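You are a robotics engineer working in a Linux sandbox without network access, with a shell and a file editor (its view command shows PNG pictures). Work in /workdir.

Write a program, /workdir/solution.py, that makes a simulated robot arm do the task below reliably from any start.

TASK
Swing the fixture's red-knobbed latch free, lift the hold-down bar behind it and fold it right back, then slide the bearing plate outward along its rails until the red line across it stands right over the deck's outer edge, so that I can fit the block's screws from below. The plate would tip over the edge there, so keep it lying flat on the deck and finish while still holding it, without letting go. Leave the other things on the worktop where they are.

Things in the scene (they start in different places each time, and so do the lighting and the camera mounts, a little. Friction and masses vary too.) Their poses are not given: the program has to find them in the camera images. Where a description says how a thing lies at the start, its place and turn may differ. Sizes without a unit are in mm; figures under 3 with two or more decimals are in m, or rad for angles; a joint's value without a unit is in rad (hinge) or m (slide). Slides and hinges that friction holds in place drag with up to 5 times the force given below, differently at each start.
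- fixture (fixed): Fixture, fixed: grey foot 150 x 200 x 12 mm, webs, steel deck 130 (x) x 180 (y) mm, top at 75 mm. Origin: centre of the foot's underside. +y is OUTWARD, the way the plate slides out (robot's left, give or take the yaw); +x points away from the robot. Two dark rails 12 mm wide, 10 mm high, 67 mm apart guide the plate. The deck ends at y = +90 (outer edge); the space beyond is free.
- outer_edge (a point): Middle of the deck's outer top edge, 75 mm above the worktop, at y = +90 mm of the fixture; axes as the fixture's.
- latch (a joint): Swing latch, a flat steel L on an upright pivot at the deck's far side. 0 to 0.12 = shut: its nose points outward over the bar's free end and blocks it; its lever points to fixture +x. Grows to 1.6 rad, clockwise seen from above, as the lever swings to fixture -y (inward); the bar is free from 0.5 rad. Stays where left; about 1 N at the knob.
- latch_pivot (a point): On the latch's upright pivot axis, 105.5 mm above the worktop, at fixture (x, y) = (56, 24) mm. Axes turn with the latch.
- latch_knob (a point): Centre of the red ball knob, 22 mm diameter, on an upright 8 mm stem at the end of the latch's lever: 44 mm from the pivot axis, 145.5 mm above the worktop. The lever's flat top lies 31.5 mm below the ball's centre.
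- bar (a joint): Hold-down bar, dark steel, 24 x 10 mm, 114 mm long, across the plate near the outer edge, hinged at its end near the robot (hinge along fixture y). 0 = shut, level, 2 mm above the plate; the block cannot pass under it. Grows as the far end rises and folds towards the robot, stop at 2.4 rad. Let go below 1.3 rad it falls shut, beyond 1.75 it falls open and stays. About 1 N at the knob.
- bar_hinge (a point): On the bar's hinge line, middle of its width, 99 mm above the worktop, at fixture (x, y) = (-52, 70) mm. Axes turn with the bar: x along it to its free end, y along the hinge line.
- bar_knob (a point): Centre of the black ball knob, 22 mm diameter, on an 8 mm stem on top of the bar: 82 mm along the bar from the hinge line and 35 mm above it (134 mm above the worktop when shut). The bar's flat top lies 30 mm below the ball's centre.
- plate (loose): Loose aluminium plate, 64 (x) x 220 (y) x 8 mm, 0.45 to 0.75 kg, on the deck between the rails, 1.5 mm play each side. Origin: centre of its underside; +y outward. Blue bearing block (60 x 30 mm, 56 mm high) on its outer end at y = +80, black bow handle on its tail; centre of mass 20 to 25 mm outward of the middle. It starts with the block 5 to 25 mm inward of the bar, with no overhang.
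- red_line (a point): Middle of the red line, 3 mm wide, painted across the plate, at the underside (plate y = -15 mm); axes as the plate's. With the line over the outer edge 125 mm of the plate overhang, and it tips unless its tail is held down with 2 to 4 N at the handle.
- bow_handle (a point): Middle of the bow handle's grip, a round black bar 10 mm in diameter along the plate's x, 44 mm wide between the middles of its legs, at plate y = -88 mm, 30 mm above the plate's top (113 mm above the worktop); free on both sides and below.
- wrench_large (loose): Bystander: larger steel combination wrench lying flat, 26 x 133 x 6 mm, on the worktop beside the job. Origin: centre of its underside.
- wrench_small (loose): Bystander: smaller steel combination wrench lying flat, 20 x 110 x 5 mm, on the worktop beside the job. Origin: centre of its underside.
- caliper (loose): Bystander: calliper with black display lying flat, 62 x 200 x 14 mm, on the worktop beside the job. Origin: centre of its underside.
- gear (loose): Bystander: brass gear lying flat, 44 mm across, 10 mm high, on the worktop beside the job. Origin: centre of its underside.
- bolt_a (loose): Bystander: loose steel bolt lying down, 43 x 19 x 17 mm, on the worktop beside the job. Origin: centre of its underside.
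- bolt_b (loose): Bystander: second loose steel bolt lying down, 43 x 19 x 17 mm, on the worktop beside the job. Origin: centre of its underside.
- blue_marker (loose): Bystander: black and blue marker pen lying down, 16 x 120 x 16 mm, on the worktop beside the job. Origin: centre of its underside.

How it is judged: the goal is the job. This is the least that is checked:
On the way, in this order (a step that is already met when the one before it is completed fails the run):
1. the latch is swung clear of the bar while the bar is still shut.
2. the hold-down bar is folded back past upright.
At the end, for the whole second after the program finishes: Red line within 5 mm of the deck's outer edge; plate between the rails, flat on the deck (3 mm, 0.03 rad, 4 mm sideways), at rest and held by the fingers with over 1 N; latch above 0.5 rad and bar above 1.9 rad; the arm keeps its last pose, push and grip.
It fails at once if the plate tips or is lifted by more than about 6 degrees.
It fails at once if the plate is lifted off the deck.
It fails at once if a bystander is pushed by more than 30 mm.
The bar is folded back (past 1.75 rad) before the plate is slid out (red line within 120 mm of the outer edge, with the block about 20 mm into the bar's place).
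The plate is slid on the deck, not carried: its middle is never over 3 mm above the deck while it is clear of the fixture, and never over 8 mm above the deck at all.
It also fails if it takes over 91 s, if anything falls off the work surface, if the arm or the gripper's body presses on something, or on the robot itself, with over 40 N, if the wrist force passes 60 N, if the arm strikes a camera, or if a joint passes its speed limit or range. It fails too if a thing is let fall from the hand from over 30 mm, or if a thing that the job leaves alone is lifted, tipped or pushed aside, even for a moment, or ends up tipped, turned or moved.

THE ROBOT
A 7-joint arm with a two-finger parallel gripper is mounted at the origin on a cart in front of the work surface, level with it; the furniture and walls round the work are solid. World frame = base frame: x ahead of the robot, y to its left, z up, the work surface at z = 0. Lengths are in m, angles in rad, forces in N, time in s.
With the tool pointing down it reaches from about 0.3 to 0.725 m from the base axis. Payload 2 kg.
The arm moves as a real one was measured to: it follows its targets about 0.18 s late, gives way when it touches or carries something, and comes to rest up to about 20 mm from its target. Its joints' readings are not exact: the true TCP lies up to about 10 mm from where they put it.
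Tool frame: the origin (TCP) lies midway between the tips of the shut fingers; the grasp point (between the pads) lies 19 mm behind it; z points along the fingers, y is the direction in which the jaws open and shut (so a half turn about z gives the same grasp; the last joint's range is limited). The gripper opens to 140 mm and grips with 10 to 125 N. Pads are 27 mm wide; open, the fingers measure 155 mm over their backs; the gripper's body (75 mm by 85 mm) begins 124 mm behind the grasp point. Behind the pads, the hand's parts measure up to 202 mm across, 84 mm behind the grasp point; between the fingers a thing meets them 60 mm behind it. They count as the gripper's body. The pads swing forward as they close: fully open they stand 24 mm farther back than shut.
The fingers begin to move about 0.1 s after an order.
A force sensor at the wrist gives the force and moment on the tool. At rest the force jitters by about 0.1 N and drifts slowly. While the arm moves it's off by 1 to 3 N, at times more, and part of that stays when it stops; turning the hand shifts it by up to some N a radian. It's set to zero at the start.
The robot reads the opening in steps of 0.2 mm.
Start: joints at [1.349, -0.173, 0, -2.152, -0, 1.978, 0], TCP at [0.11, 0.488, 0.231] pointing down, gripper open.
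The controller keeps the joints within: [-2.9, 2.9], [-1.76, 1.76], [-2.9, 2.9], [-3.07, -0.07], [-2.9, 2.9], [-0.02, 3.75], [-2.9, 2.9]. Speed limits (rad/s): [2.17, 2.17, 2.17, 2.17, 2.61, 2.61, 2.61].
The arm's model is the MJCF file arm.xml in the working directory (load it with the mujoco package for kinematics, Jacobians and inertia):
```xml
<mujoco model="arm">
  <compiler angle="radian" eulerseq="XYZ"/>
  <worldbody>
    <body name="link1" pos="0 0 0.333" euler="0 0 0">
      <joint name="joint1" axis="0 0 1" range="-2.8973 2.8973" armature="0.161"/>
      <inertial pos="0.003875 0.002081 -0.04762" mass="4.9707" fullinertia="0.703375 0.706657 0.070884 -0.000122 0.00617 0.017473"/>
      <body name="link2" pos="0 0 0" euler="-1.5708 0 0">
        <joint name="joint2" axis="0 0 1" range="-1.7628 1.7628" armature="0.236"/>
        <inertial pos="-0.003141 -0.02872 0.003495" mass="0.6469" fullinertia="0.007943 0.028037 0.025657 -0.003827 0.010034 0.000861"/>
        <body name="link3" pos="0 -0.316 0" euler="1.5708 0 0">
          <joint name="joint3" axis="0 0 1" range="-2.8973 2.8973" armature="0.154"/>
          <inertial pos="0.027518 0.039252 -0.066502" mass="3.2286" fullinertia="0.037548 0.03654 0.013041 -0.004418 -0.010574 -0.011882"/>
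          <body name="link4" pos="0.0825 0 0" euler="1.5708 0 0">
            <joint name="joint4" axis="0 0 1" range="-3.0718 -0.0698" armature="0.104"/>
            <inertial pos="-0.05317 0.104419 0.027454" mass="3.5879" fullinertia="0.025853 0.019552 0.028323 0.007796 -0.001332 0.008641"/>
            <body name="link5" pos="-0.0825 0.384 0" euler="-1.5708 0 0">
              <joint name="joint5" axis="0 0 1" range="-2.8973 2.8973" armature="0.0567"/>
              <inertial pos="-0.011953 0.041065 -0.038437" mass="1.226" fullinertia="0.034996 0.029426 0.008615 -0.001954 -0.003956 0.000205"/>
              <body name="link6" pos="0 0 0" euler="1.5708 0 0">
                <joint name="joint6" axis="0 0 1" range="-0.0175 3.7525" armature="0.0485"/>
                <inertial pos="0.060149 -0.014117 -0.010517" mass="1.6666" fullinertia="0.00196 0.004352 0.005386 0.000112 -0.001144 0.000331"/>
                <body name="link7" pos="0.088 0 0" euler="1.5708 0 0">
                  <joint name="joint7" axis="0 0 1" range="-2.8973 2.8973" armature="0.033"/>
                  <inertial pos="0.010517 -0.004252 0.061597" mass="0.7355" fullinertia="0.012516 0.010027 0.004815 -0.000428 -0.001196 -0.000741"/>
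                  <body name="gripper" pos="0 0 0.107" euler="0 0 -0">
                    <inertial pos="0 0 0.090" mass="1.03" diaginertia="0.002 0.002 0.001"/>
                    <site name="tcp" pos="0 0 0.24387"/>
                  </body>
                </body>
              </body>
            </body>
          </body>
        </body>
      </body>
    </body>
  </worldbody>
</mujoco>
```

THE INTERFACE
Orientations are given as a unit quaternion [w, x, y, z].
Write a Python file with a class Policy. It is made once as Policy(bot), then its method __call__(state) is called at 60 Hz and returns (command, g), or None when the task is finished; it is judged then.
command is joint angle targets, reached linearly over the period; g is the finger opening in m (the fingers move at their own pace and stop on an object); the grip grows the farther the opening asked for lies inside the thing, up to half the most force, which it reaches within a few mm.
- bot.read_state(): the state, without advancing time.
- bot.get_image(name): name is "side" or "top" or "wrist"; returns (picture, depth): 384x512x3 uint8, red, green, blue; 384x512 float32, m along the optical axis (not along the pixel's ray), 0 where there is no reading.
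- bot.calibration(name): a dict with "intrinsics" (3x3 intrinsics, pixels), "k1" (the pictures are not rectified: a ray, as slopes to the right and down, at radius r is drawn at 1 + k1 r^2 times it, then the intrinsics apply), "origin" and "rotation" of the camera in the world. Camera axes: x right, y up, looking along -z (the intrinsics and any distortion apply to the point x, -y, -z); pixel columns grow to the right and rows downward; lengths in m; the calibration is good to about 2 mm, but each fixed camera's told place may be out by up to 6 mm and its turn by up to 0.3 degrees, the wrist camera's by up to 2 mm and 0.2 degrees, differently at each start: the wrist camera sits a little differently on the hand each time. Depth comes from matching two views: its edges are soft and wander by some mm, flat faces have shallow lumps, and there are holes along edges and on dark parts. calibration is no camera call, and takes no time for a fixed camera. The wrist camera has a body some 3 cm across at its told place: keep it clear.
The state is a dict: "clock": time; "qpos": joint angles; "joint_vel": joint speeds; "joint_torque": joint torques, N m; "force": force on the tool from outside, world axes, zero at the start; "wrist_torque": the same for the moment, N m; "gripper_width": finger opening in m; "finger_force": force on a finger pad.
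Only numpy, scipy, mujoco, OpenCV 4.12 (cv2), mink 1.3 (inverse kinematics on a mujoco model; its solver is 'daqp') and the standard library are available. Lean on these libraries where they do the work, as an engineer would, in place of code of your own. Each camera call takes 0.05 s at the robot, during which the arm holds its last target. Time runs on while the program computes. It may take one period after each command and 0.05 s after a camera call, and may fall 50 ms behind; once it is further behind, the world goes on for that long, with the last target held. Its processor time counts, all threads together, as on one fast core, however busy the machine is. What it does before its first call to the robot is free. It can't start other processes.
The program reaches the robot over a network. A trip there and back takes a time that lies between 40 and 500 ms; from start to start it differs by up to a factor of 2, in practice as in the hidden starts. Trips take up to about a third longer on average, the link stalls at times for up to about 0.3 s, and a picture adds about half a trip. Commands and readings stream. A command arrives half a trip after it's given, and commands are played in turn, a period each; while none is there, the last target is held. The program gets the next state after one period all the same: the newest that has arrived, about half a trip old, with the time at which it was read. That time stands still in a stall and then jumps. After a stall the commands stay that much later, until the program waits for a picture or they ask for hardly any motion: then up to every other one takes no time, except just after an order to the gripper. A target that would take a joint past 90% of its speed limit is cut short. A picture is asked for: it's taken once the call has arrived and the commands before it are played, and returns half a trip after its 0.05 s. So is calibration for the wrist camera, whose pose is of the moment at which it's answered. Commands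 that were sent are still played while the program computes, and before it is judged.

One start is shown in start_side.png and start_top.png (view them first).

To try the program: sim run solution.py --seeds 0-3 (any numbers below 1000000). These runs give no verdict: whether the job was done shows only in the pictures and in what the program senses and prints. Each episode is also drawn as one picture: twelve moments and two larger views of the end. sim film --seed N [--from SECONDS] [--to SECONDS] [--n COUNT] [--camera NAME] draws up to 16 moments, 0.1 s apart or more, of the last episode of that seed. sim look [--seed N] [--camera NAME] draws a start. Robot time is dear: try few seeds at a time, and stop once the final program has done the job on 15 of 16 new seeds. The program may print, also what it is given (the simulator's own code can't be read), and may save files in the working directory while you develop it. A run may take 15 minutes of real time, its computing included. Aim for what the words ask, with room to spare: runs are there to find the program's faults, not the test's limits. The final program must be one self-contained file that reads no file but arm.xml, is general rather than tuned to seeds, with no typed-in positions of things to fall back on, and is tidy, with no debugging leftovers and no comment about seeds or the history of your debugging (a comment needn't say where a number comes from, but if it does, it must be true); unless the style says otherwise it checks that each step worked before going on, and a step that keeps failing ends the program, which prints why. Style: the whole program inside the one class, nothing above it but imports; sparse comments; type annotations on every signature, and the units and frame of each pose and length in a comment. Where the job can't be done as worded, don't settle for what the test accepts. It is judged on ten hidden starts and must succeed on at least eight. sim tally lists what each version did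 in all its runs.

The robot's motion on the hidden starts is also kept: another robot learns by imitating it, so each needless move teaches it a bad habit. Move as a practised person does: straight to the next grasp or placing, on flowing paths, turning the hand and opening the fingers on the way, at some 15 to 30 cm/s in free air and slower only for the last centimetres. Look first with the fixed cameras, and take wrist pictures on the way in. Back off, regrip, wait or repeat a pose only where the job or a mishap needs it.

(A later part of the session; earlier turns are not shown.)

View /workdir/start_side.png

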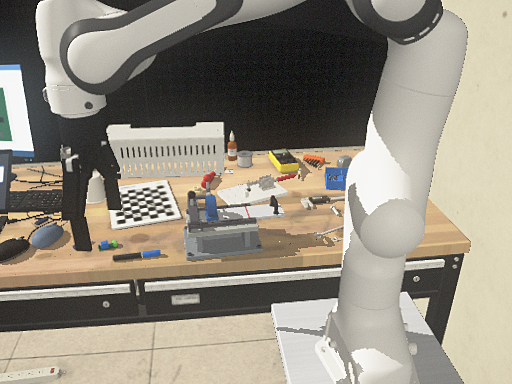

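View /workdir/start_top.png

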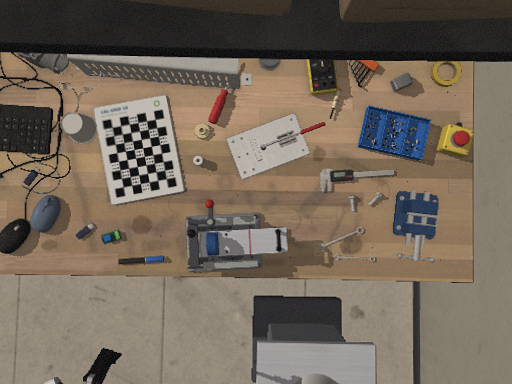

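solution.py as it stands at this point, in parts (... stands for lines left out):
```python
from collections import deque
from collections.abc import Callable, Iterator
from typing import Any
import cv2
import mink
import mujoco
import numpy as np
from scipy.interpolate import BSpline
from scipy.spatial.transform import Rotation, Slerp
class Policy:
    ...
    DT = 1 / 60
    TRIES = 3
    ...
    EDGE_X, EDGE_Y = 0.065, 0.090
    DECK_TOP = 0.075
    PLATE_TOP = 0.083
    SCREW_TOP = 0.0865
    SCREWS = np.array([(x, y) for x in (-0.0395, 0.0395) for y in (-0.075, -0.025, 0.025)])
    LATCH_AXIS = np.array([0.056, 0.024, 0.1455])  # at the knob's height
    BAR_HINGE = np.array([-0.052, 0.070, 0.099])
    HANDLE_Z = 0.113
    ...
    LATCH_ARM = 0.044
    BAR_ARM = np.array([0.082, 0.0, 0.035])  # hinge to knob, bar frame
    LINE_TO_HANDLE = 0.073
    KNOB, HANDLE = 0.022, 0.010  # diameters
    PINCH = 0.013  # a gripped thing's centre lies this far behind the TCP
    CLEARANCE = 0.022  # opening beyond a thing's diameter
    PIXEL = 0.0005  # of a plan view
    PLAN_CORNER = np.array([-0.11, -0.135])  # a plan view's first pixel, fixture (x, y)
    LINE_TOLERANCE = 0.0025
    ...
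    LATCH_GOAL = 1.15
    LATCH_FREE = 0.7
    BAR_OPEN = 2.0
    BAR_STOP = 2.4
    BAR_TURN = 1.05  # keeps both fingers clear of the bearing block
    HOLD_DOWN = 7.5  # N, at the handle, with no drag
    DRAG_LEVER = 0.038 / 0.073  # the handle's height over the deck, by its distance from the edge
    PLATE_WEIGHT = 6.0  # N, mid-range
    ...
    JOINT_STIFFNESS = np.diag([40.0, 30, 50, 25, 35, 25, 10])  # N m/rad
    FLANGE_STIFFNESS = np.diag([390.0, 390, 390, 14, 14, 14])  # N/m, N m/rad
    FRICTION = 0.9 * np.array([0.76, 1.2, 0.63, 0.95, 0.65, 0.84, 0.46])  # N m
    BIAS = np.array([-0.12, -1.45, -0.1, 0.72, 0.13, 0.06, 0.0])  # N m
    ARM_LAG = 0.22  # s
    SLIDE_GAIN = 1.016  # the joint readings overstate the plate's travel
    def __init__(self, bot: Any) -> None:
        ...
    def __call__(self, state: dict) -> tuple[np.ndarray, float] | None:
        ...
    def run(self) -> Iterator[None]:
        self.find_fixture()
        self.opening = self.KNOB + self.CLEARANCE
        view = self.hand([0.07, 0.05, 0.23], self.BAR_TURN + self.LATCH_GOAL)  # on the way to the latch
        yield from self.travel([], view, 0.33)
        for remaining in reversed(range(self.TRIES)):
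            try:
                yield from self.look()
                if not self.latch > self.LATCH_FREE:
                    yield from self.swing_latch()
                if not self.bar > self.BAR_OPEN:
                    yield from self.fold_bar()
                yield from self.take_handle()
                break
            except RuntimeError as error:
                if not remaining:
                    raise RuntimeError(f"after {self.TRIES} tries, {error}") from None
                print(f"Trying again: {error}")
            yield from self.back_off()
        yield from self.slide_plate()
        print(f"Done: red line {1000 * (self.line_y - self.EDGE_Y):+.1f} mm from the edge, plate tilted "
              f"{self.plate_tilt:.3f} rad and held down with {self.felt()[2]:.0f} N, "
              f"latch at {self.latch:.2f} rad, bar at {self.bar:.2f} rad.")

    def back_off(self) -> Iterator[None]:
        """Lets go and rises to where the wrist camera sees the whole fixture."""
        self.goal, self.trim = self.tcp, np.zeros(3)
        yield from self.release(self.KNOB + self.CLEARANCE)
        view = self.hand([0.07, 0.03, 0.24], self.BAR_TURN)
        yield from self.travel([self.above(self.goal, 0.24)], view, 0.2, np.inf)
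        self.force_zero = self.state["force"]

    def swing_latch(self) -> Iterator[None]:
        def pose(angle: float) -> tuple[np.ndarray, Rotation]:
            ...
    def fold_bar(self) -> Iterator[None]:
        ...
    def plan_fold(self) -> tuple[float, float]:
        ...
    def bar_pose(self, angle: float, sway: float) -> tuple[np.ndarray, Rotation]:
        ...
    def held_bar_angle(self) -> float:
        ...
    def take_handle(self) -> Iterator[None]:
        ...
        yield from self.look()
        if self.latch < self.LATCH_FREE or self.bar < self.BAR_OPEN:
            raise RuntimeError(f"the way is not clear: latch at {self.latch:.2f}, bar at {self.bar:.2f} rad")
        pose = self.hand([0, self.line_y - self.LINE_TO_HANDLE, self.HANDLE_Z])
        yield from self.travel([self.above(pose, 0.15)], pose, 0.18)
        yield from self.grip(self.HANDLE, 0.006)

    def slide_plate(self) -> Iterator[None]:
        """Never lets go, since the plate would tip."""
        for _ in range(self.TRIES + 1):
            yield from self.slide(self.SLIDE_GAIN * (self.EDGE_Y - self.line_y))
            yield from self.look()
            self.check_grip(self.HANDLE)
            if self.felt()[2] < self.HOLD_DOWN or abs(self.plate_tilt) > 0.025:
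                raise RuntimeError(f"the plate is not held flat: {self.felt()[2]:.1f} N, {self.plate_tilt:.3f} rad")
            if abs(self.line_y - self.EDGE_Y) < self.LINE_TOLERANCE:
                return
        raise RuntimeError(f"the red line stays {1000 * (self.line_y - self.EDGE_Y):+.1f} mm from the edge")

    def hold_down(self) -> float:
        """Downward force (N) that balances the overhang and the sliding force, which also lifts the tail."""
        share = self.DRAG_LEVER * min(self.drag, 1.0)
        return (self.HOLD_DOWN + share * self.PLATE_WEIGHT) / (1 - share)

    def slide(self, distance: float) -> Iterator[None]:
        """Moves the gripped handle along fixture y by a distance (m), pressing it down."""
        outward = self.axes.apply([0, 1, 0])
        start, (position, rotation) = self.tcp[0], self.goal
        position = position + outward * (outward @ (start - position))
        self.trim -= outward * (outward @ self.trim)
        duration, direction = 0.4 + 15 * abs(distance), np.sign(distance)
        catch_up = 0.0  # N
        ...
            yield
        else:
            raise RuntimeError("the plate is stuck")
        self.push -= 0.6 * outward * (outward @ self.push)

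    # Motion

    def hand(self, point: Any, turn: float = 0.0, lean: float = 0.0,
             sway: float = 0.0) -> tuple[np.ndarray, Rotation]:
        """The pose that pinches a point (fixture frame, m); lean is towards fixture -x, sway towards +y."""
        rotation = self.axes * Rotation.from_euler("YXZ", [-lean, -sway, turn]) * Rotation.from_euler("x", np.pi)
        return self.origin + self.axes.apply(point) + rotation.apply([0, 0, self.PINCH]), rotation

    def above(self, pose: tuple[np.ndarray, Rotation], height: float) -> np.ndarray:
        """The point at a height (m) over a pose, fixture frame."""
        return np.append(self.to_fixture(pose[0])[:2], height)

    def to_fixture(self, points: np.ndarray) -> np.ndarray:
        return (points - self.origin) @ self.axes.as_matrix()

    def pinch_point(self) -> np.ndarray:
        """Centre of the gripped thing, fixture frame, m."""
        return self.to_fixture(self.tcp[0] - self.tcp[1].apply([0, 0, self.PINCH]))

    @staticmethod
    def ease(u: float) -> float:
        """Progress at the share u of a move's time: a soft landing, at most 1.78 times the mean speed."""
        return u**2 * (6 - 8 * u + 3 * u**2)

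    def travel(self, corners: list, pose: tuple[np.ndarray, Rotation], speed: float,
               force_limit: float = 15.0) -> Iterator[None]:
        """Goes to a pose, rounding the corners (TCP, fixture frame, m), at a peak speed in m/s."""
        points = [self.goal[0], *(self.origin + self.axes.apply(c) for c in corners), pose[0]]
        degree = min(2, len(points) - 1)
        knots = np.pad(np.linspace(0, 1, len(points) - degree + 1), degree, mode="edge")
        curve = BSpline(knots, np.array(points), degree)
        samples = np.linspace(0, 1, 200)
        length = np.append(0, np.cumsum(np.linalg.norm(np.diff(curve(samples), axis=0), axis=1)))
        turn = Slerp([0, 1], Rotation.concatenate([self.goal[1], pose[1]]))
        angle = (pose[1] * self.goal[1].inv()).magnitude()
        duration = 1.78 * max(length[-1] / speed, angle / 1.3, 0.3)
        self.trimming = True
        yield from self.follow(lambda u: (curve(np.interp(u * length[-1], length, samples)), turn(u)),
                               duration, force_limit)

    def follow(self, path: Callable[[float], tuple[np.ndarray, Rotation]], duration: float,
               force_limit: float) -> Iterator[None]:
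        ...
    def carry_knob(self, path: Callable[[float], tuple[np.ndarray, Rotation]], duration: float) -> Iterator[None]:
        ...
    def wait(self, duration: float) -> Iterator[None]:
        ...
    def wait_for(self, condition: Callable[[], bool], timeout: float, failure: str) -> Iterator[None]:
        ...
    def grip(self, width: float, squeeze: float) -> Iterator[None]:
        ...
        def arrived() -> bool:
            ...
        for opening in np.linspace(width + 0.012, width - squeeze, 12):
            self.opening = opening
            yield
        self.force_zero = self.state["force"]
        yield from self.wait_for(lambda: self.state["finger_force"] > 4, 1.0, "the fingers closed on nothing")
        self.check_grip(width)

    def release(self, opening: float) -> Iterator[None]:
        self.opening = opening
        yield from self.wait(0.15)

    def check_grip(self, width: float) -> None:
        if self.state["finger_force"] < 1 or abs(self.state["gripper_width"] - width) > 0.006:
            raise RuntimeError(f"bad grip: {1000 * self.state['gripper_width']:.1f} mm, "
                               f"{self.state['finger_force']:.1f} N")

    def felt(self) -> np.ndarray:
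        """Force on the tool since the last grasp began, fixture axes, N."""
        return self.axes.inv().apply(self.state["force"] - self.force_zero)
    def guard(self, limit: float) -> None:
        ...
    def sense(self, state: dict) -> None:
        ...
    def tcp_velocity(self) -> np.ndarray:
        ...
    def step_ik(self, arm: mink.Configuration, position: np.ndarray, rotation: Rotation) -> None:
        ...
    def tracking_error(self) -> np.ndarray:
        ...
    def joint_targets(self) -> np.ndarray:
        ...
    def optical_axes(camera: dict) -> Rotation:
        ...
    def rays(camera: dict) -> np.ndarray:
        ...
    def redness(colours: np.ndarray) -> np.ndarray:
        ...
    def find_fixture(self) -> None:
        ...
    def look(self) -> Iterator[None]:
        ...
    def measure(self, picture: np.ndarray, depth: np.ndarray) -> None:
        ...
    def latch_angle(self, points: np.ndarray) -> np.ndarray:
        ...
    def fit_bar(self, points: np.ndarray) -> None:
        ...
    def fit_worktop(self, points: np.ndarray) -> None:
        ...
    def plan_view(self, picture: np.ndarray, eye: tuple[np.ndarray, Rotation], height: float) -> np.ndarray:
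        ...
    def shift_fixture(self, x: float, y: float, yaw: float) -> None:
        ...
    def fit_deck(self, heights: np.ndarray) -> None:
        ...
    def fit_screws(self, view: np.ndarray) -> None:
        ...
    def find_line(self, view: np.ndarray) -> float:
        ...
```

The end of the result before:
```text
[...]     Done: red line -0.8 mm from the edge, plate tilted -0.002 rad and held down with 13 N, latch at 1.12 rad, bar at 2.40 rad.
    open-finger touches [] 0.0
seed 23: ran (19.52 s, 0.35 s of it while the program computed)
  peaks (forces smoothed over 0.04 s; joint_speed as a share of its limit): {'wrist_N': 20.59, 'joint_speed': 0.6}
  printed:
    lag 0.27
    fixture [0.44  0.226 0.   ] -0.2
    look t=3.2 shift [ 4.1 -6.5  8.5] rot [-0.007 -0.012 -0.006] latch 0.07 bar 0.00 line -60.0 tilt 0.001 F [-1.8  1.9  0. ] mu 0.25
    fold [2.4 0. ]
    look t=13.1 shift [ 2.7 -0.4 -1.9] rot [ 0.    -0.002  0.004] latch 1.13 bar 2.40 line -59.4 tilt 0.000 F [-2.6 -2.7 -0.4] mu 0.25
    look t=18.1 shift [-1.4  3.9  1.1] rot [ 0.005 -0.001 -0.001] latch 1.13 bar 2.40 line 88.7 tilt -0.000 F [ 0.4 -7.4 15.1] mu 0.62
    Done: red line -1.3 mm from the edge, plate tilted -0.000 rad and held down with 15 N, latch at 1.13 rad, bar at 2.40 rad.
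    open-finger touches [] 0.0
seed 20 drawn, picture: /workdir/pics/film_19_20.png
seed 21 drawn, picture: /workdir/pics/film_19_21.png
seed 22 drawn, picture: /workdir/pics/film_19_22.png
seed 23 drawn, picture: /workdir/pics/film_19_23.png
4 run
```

```bash
cd /workdir; python - <<'E'
s=open('solution.py').read()
def rep(a,b):
    global s
    assert s.count(a)==1,a
    s=s.replace(a,b)
def between(a,b,new):
    global s
    i=s.index(a); j=s.index(b,i); s=s[:i]+new+s[j:]
between("    def slide_plate","    def hold_down",'''    def slide_plate(self) -> Iterator[None]:
        """Never lets go, since the plate would tip."""
        for _ in range(self.TRIES + 1):
            if abs(self.line_y - self.EDGE_Y) >= self.LINE_TOLERANCE:
                yield from self.slide(self.SLIDE_GAIN * (self.EDGE_Y - self.line_y))
            else:
                self.push += self.axes.apply([0, 0, -4])  # in place, but not yet held flat
            yield from self.look()
            self.check_grip(self.HANDLE)
            flat = self.felt()[2] > self.HOLD_DOWN and abs(self.plate_tilt) < 0.012
            if flat and abs(self.line_y - self.EDGE_Y) < self.LINE_TOLERANCE:
                return
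        raise RuntimeError(f"the plate will not come to its place: {self.report()}")

    def report(self) -> str:
        return (f"red line {1000 * (self.line_y - self.EDGE_Y):+.1f} mm from the edge, plate tilted "
                f"{self.plate_tilt:.3f} rad and held down with {self.felt()[2]:.0f} N, "
                f"latch at {self.latch:.2f} rad, bar at {self.bar:.2f} rad")

''')
between('        print(f"Done: red',"    def back_off",'        print(f"Done: {self.report()}")\n\n')
rep("point: Any,","point: np.ndarray | list[float],")
rep("corners: list,","corners: list[np.ndarray],")
rep("    def to_fixture(self, points: np.ndarray) -> np.ndarray:\n",'    def to_fixture(self, points: np.ndarray) -> np.ndarray:\n        """World to fixture frame, m."""\n')
rep("    def release(self, opening: float) -> Iterator[None]:\n",'    def release(self, opening: float) -> Iterator[None]:\n        """Opens the fingers to an opening, m."""\n')
rep("    def check_grip(self, width: float) -> None:\n",'    def check_grip(self, width: float) -> None:\n        """Raises unless the fingers hold a thing of about this width, m."""\n')
open('solution.py','w').write(s)
E
sim run solution.py --seeds 100-103; sim run solution.py --seeds 104-107
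```

```text
seed 100: ran (20.0 s, 0.36 s of it while the program computed)
  peaks (forces smoothed over 0.04 s; joint_speed as a share of its limit): {'wrist_N': 20.27, 'joint_speed': 0.62}
  printed:
    Done: red line +0.6 mm from the edge, plate tilted -0.001 rad and held down with 14 N, latch at 1.10 rad, bar at 2.40 rad
seed 101: ran (20.02 s, 0.22 s of it while the program computed)
  peaks (forces smoothed over 0.04 s; joint_speed as a share of its limit): {'wrist_N': 15.68, 'joint_speed': 0.61}
  printed:
    Done: red line -1.2 mm from the edge, plate tilted -0.001 rad and held down with 13 N, latch at 1.11 rad, bar at 2.40 rad
seed 102: ran (21.35 s, 0.39 s of it while the program computed)
  peaks (forces smoothed over 0.04 s; joint_speed as a share of its limit): {'wrist_N': 20.61, 'joint_speed': 0.6}
  printed:
    Done: red line -0.2 mm from the edge, plate tilted -0.001 rad and held down with 14 N, latch at 1.10 rad, bar at 2.38 rad
seed 103: ran (21.62 s, 0.37 s of it while the program computed)
  peaks (forces smoothed over 0.04 s; joint_speed as a share of its limit): {'wrist_N': 23.33, 'joint_speed': 0.62}
  printed:
    Done: red line +1.4 mm from the edge, plate tilted -0.001 rad and held down with 15 N, latch at 1.10 rad, bar at 2.40 rad
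seed 100 drawn, picture: /workdir/pics/film_23_100.png
seed 101 drawn, picture: /workdir/pics/film_23_101.png
seed 102 drawn, picture: /workdir/pics/film_23_102.png
seed 103 drawn, picture: /workdir/pics/film_23_103.png
4 run
seed 104: ran (20.12 s, 0.29 s of it while the program computed)
  peaks (forces smoothed over 0.04 s; joint_speed as a share of its limit): {'wrist_N': 20.51, 'joint_speed': 0.61}
  printed:
    Done: red line +0.9 mm from the edge, plate tilted -0.002 rad and held down with 14 N, latch at 1.12 rad, bar at 2.40 rad
seed 105: ran (20.91 s, 0.29 s of it while the program computed)
  peaks (forces smoothed over 0.04 s; joint_speed as a share of its limit): {'wrist_N': 25.08, 'joint_speed': 0.58}
  printed:
    Done: red line +1.4 mm from the edge, plate tilted -0.001 rad and held down with 16 N, latch at 1.09 rad, bar at 2.40 rad
seed 106: ran (20.24 s, 0.26 s of it while the program computed)
  peaks (forces smoothed over 0.04 s; joint_speed as a share of its limit): {'wrist_N': 18.32, 'joint_speed': 0.63}
  printed:
    Done: red line +0.7 mm from the edge, plate tilted -0.001 rad and held down with 14 N, latch at 1.12 rad, bar at 2.40 rad
seed 107: ran (20.01 s, 0.28 s of it while the program computed)
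  peaks (forces smoothed over 0.04 s; joint_speed as a share of its limit): {'wrist_N': 21.31, 'joint_speed': 0.61}
  printed:
    Done: red line -1.2 mm from the edge, plate tilted -0.000 rad and held down with 15 N, latch at 1.09 rad, bar at 2.40 rad
seed 104 drawn, picture: /workdir/pics/film_27_104.png
seed 105 drawn, picture: /workdir/pics/film_27_105.png
seed 106 drawn, picture: /workdir/pics/film_27_106.png
seed 107 drawn, picture: /workdir/pics/film_27_107.png
4 run
```

```bash
cd /workdir; sim film --seed 105 --from 3.5 --to 19.5 --n 16 --camera wrist
```

```bash
cd /workdir; sim run solution.py --seeds 108-111; sim run solution.py --seeds 112-115; python - <<'E'
import cv2,glob,numpy as np
I=[cv2.imread(glob.glob(f'pics/film_*_{s}.png')[0])[675:] for s in range(100,116)]
W=[i[130:370,100:600] for i in I]; T=[i[100:350,650:1150] for i in I]
g=lambda L:np.vstack([np.hstack(L[k:k+4]) for k in range(0,16,4)])
cv2.imwrite('dev/a.png',g(W)); cv2.imwrite('dev/b.png',g(T))
E
sim tally solution.py; ls -t pics | head -12
```

View /workdir/dev/a.png

View /workdir/dev/b.png

```text
picture: /workdir/pics/part_0_105.png
```

```text
seed 108: ran (20.8 s, 0.25 s of it while the program computed)
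  peaks (forces smoothed over 0.04 s; joint_speed as a share of its limit): {'wrist_N': 17.61, 'joint_speed': 0.58}
  printed:
    Done: red line +0.2 mm from the edge, plate tilted -0.000 rad and held down with 13 N, latch at 1.08 rad, bar at 2.40 rad
seed 109: ran (20.55 s, 0.3 s of it while the program computed)
  peaks (forces smoothed over 0.04 s; joint_speed as a share of its limit): {'wrist_N': 20.99, 'joint_speed': 0.62}
  printed:
    Done: red line -0.7 mm from the edge, plate tilted -0.002 rad and held down with 15 N, latch at 1.08 rad, bar at 2.36 rad
seed 110: ran (20.31 s, 0.23 s of it while the program computed)
  peaks (forces smoothed over 0.04 s; joint_speed as a share of its limit): {'wrist_N': 22.48, 'joint_speed': 0.59}
  printed:
    Done: red line +1.8 mm from the edge, plate tilted -0.002 rad and held down with 16 N, latch at 1.10 rad, bar at 2.40 rad
seed 111: ran (20.13 s, 0.33 s of it while the program computed)
  peaks (forces smoothed over 0.04 s; joint_speed as a share of its limit): {'wrist_N': 25.43, 'joint_speed': 0.62}
  printed:
    Done: red line +0.2 mm from the edge, plate tilted -0.000 rad and held down with 17 N, latch at 1.10 rad, bar at 2.40 rad
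seed 108 drawn, picture: /workdir/pics/film_31_108.png
seed 109 drawn, picture: /workdir/pics/film_31_109.png
seed 110 drawn, picture: /workdir/pics/film_31_110.png
seed 111 drawn, picture: /workdir/pics/film_31_111.png
4 run
seed 112: ran (20.76 s, 0.26 s of it while the program computed)
  peaks (forces smoothed over 0.04 s; joint_speed as a share of its limit): {'wrist_N': 19.74, 'joint_speed': 0.6}
  printed:
    Done: red line +0.2 mm from the edge, plate tilted -0.002 rad and held down with 12 N, latch at 1.13 rad, bar at 2.40 rad
seed 113: ran (21.08 s, 0.37 s of it while the program computed)
  peaks (forces smoothed over 0.04 s; joint_speed as a share of its limit): {'wrist_N': 24.75, 'joint_speed': 0.66}
  printed:
    Done: red line -0.1 mm from the edge, plate tilted -0.001 rad and held down with 14 N, latch at 1.13 rad, bar at 2.40 rad
seed 114: ran (19.92 s, 0.3 s of it while the program computed)
  peaks (forces smoothed over 0.04 s; joint_speed as a share of its limit): {'wrist_N': 22.17, 'joint_speed': 0.81}
  printed:
    Done: red line -0.6 mm from the edge, plate tilted 0.000 rad and held down with 15 N, latch at 1.10 rad, bar at 2.40 rad
seed 115: ran (20.73 s, 0.32 s of it while the program computed)
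  peaks (forces smoothed over 0.04 s; joint_speed as a share of its limit): {'wrist_N': 26.91, 'joint_speed': 0.81}
  printed:
    Done: red line +0.8 mm from the edge, plate tilted 0.000 rad and held down with 18 N, latch at 1.09 rad, bar at 2.40 rad
seed 112 drawn, picture: /workdir/pics/film_35_112.png
seed 113 drawn, picture: /workdir/pics/film_35_113.png
seed 114 drawn, picture: /workdir/pics/film_35_114.png
seed 115 drawn, picture: /workdir/pics/film_35_115.png
4 run
version 1, dev/grab.py: 4 runs, on seeds 0-3; peak wrist force 0 N, highest fall 0 mm, largest shift of a thing to be left alone 0 mm
version 2, dev/exp1.py: 2 runs, on seeds 0-1; peak wrist force 2 N, highest fall 0 mm, largest shift of a thing to be left alone 0 mm
version 3, dev/logged.py: 1 runs, on seeds 0; peak wrist force 18 N, highest fall 0 mm, largest shift of a thing to be left alone 0 mm
version 4, dev/logged.py: 3 runs, on seeds 1-3; peak wrist force 18 N, highest fall 0 mm, largest shift of a thing to be left alone 0 mm
version 5, dev/logged.py: 3 runs, on seeds 3,5,14; peak wrist force 18 N, highest fall 0 mm, largest shift of a thing to be left alone 0 mm
version 6, dev/fault.py: 1 runs, on seeds 12; peak wrist force 20 N, highest fall 0 mm, largest shift of a thing to be left alone 0 mm
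version 7, dev/fault.py: 1 runs, on seeds 12; peak wrist force 26 N, highest fall 0 mm, largest shift of a thing to be left alone 0 mm
version 8, dev/logged.py: 4 runs, on seeds 20-23; peak wrist force 21 N, highest fall 0 mm, largest shift of a thing to be left alone 0 mm
version 9, solution.py as it stands: 16 runs, on seeds 100-115; peak wrist force 27 N, highest fall 0 mm, largest shift of a thing to be left alone 0 mm
film_35_115.png
film_35_114.png
film_35_113.png
film_35_112.png
film_31_111.png
film_31_110.png
film_31_109.png
film_31_108.png
part_0_105.png
film_27_107.png
film_27_106.png
film_27_105.png
```

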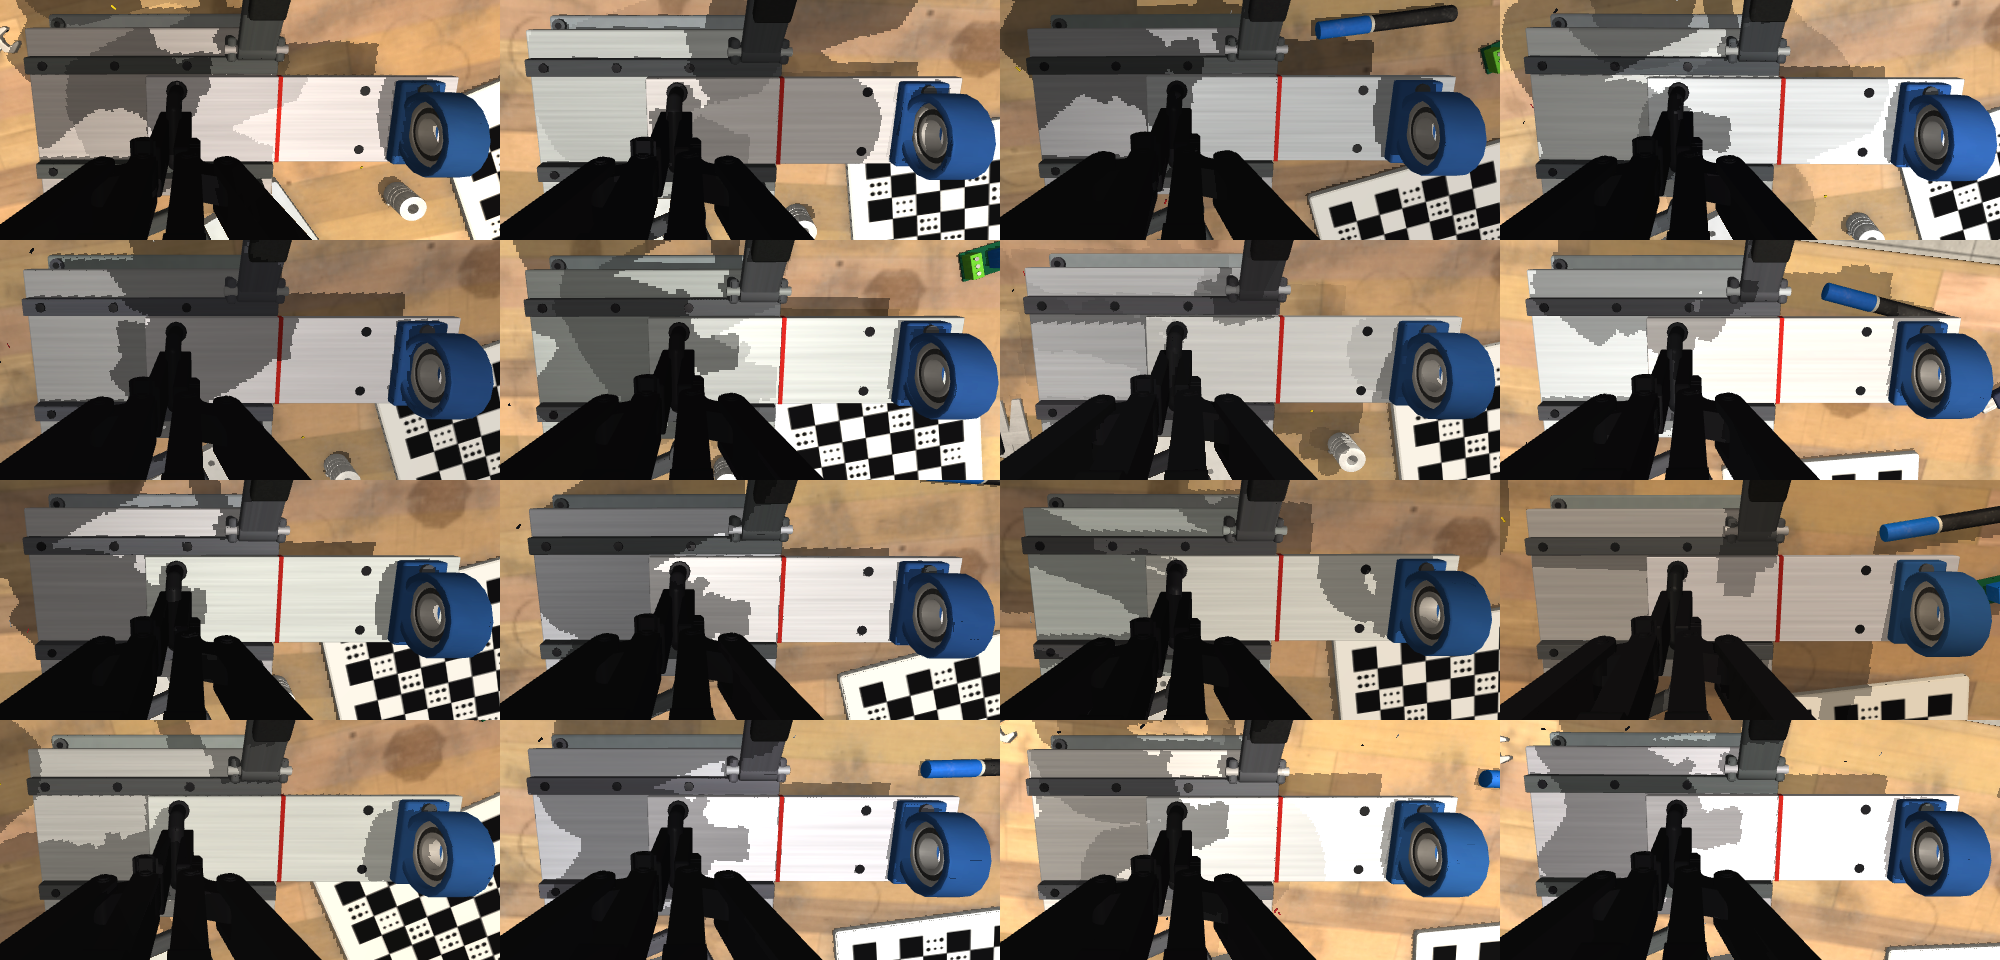

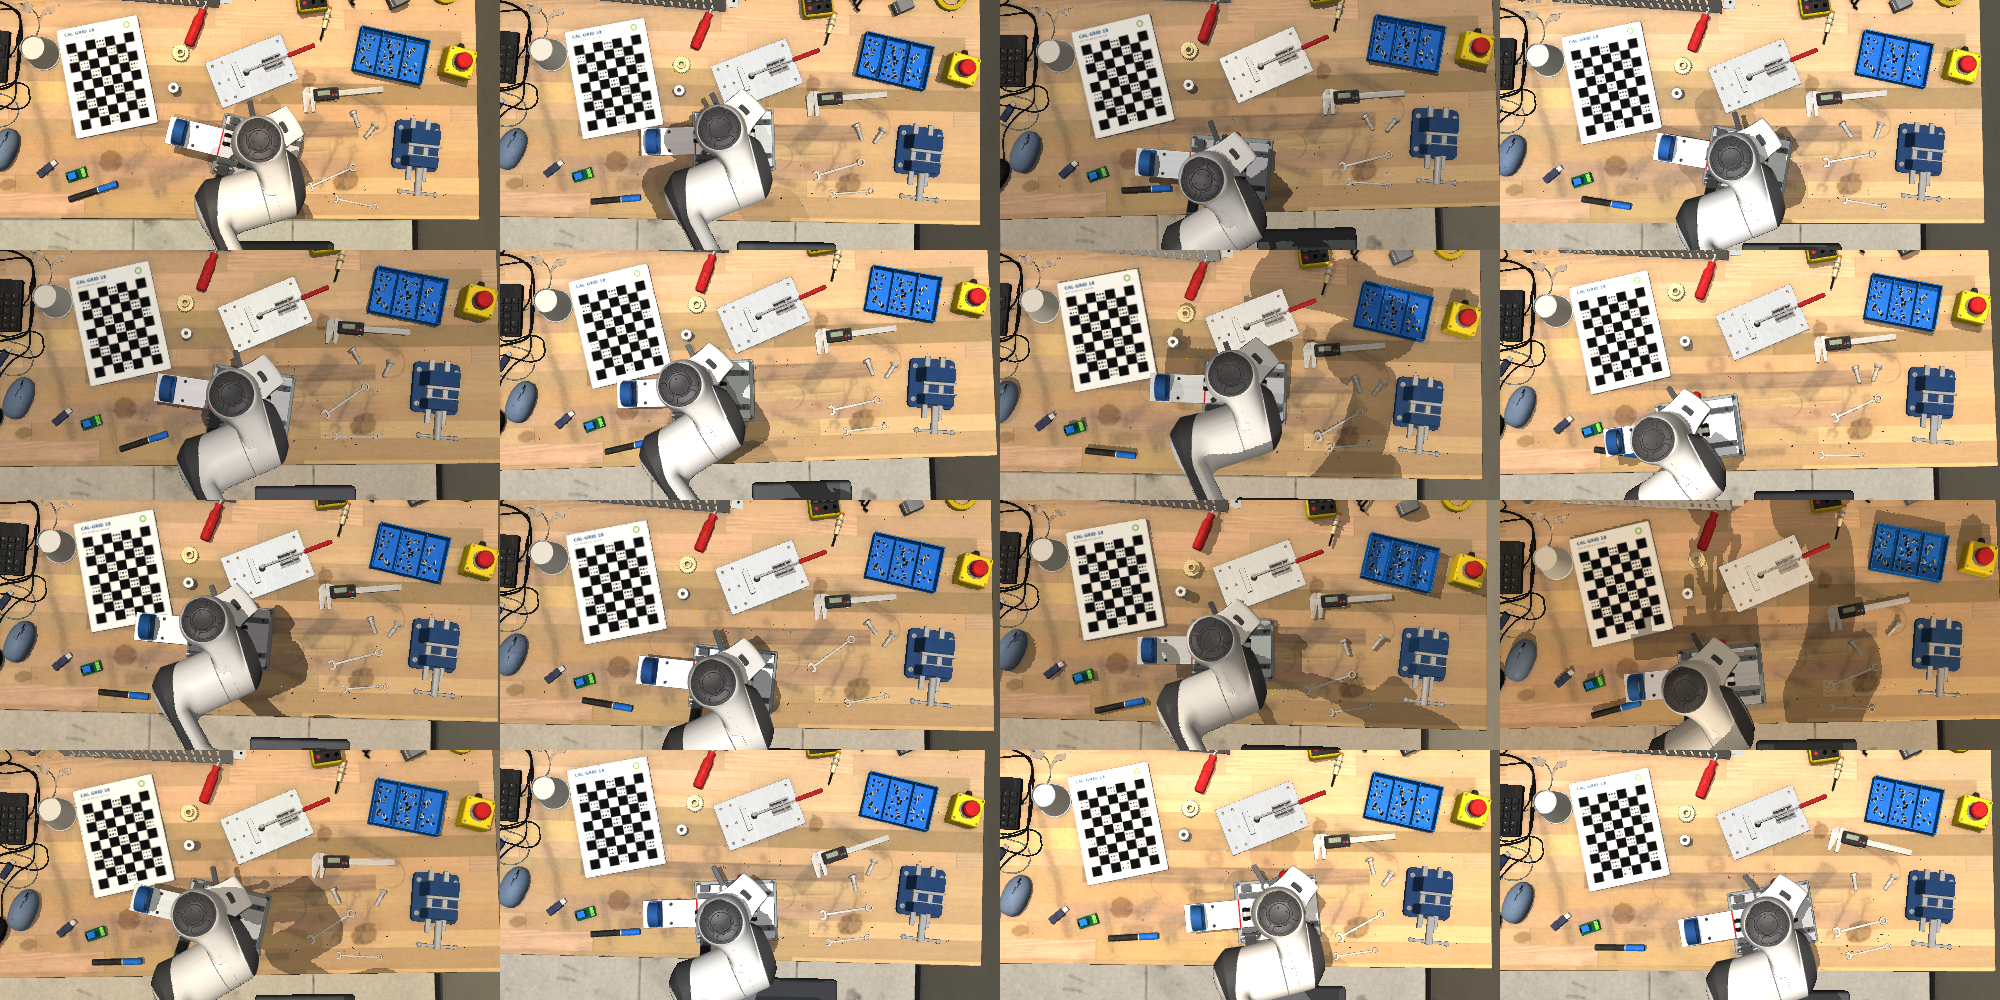

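View /workdir/pics/part_0_105.png

```bash
cd /workdir; rm -rf __pycache__; grep -n -i "seed\|debug\|pickle\|open(" solution.py; wc -l solution.py
```

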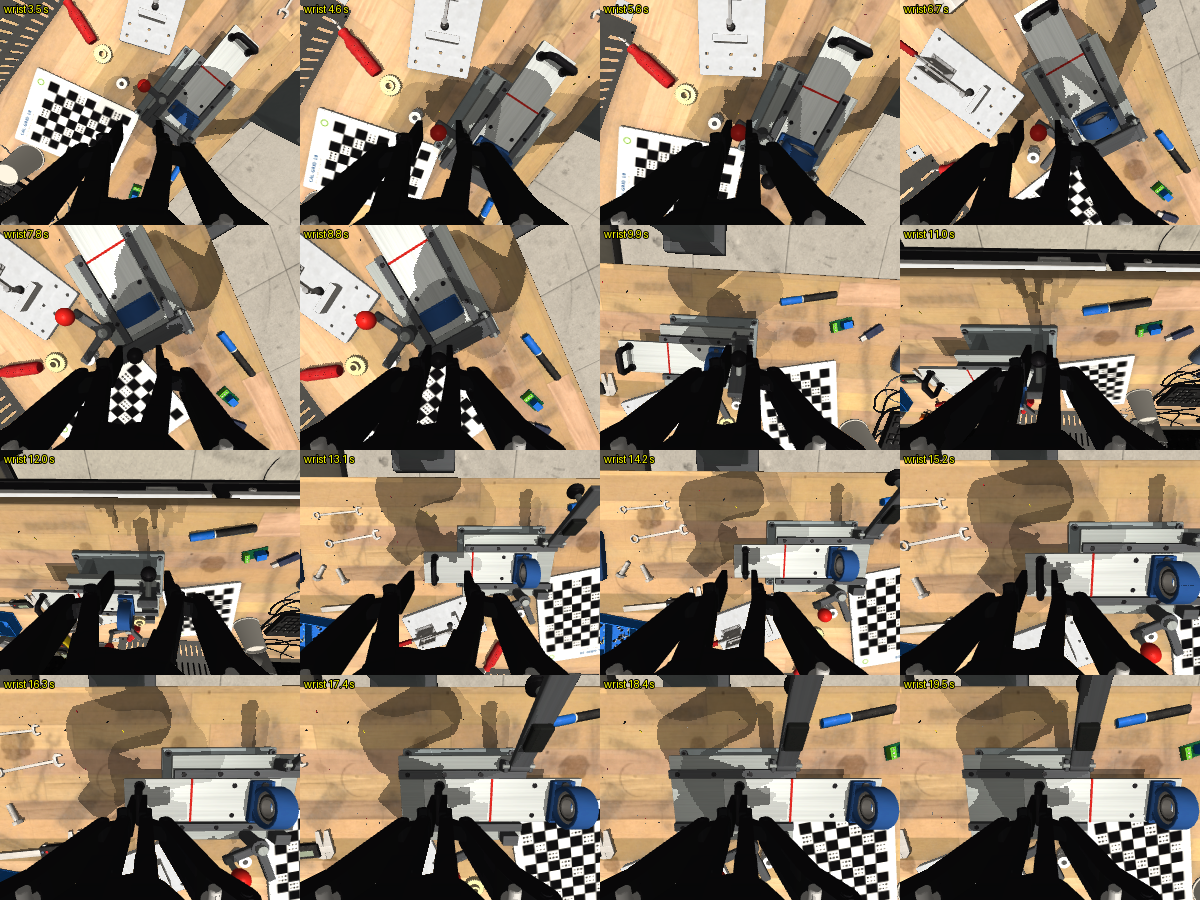

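```text
602 solution.py
```

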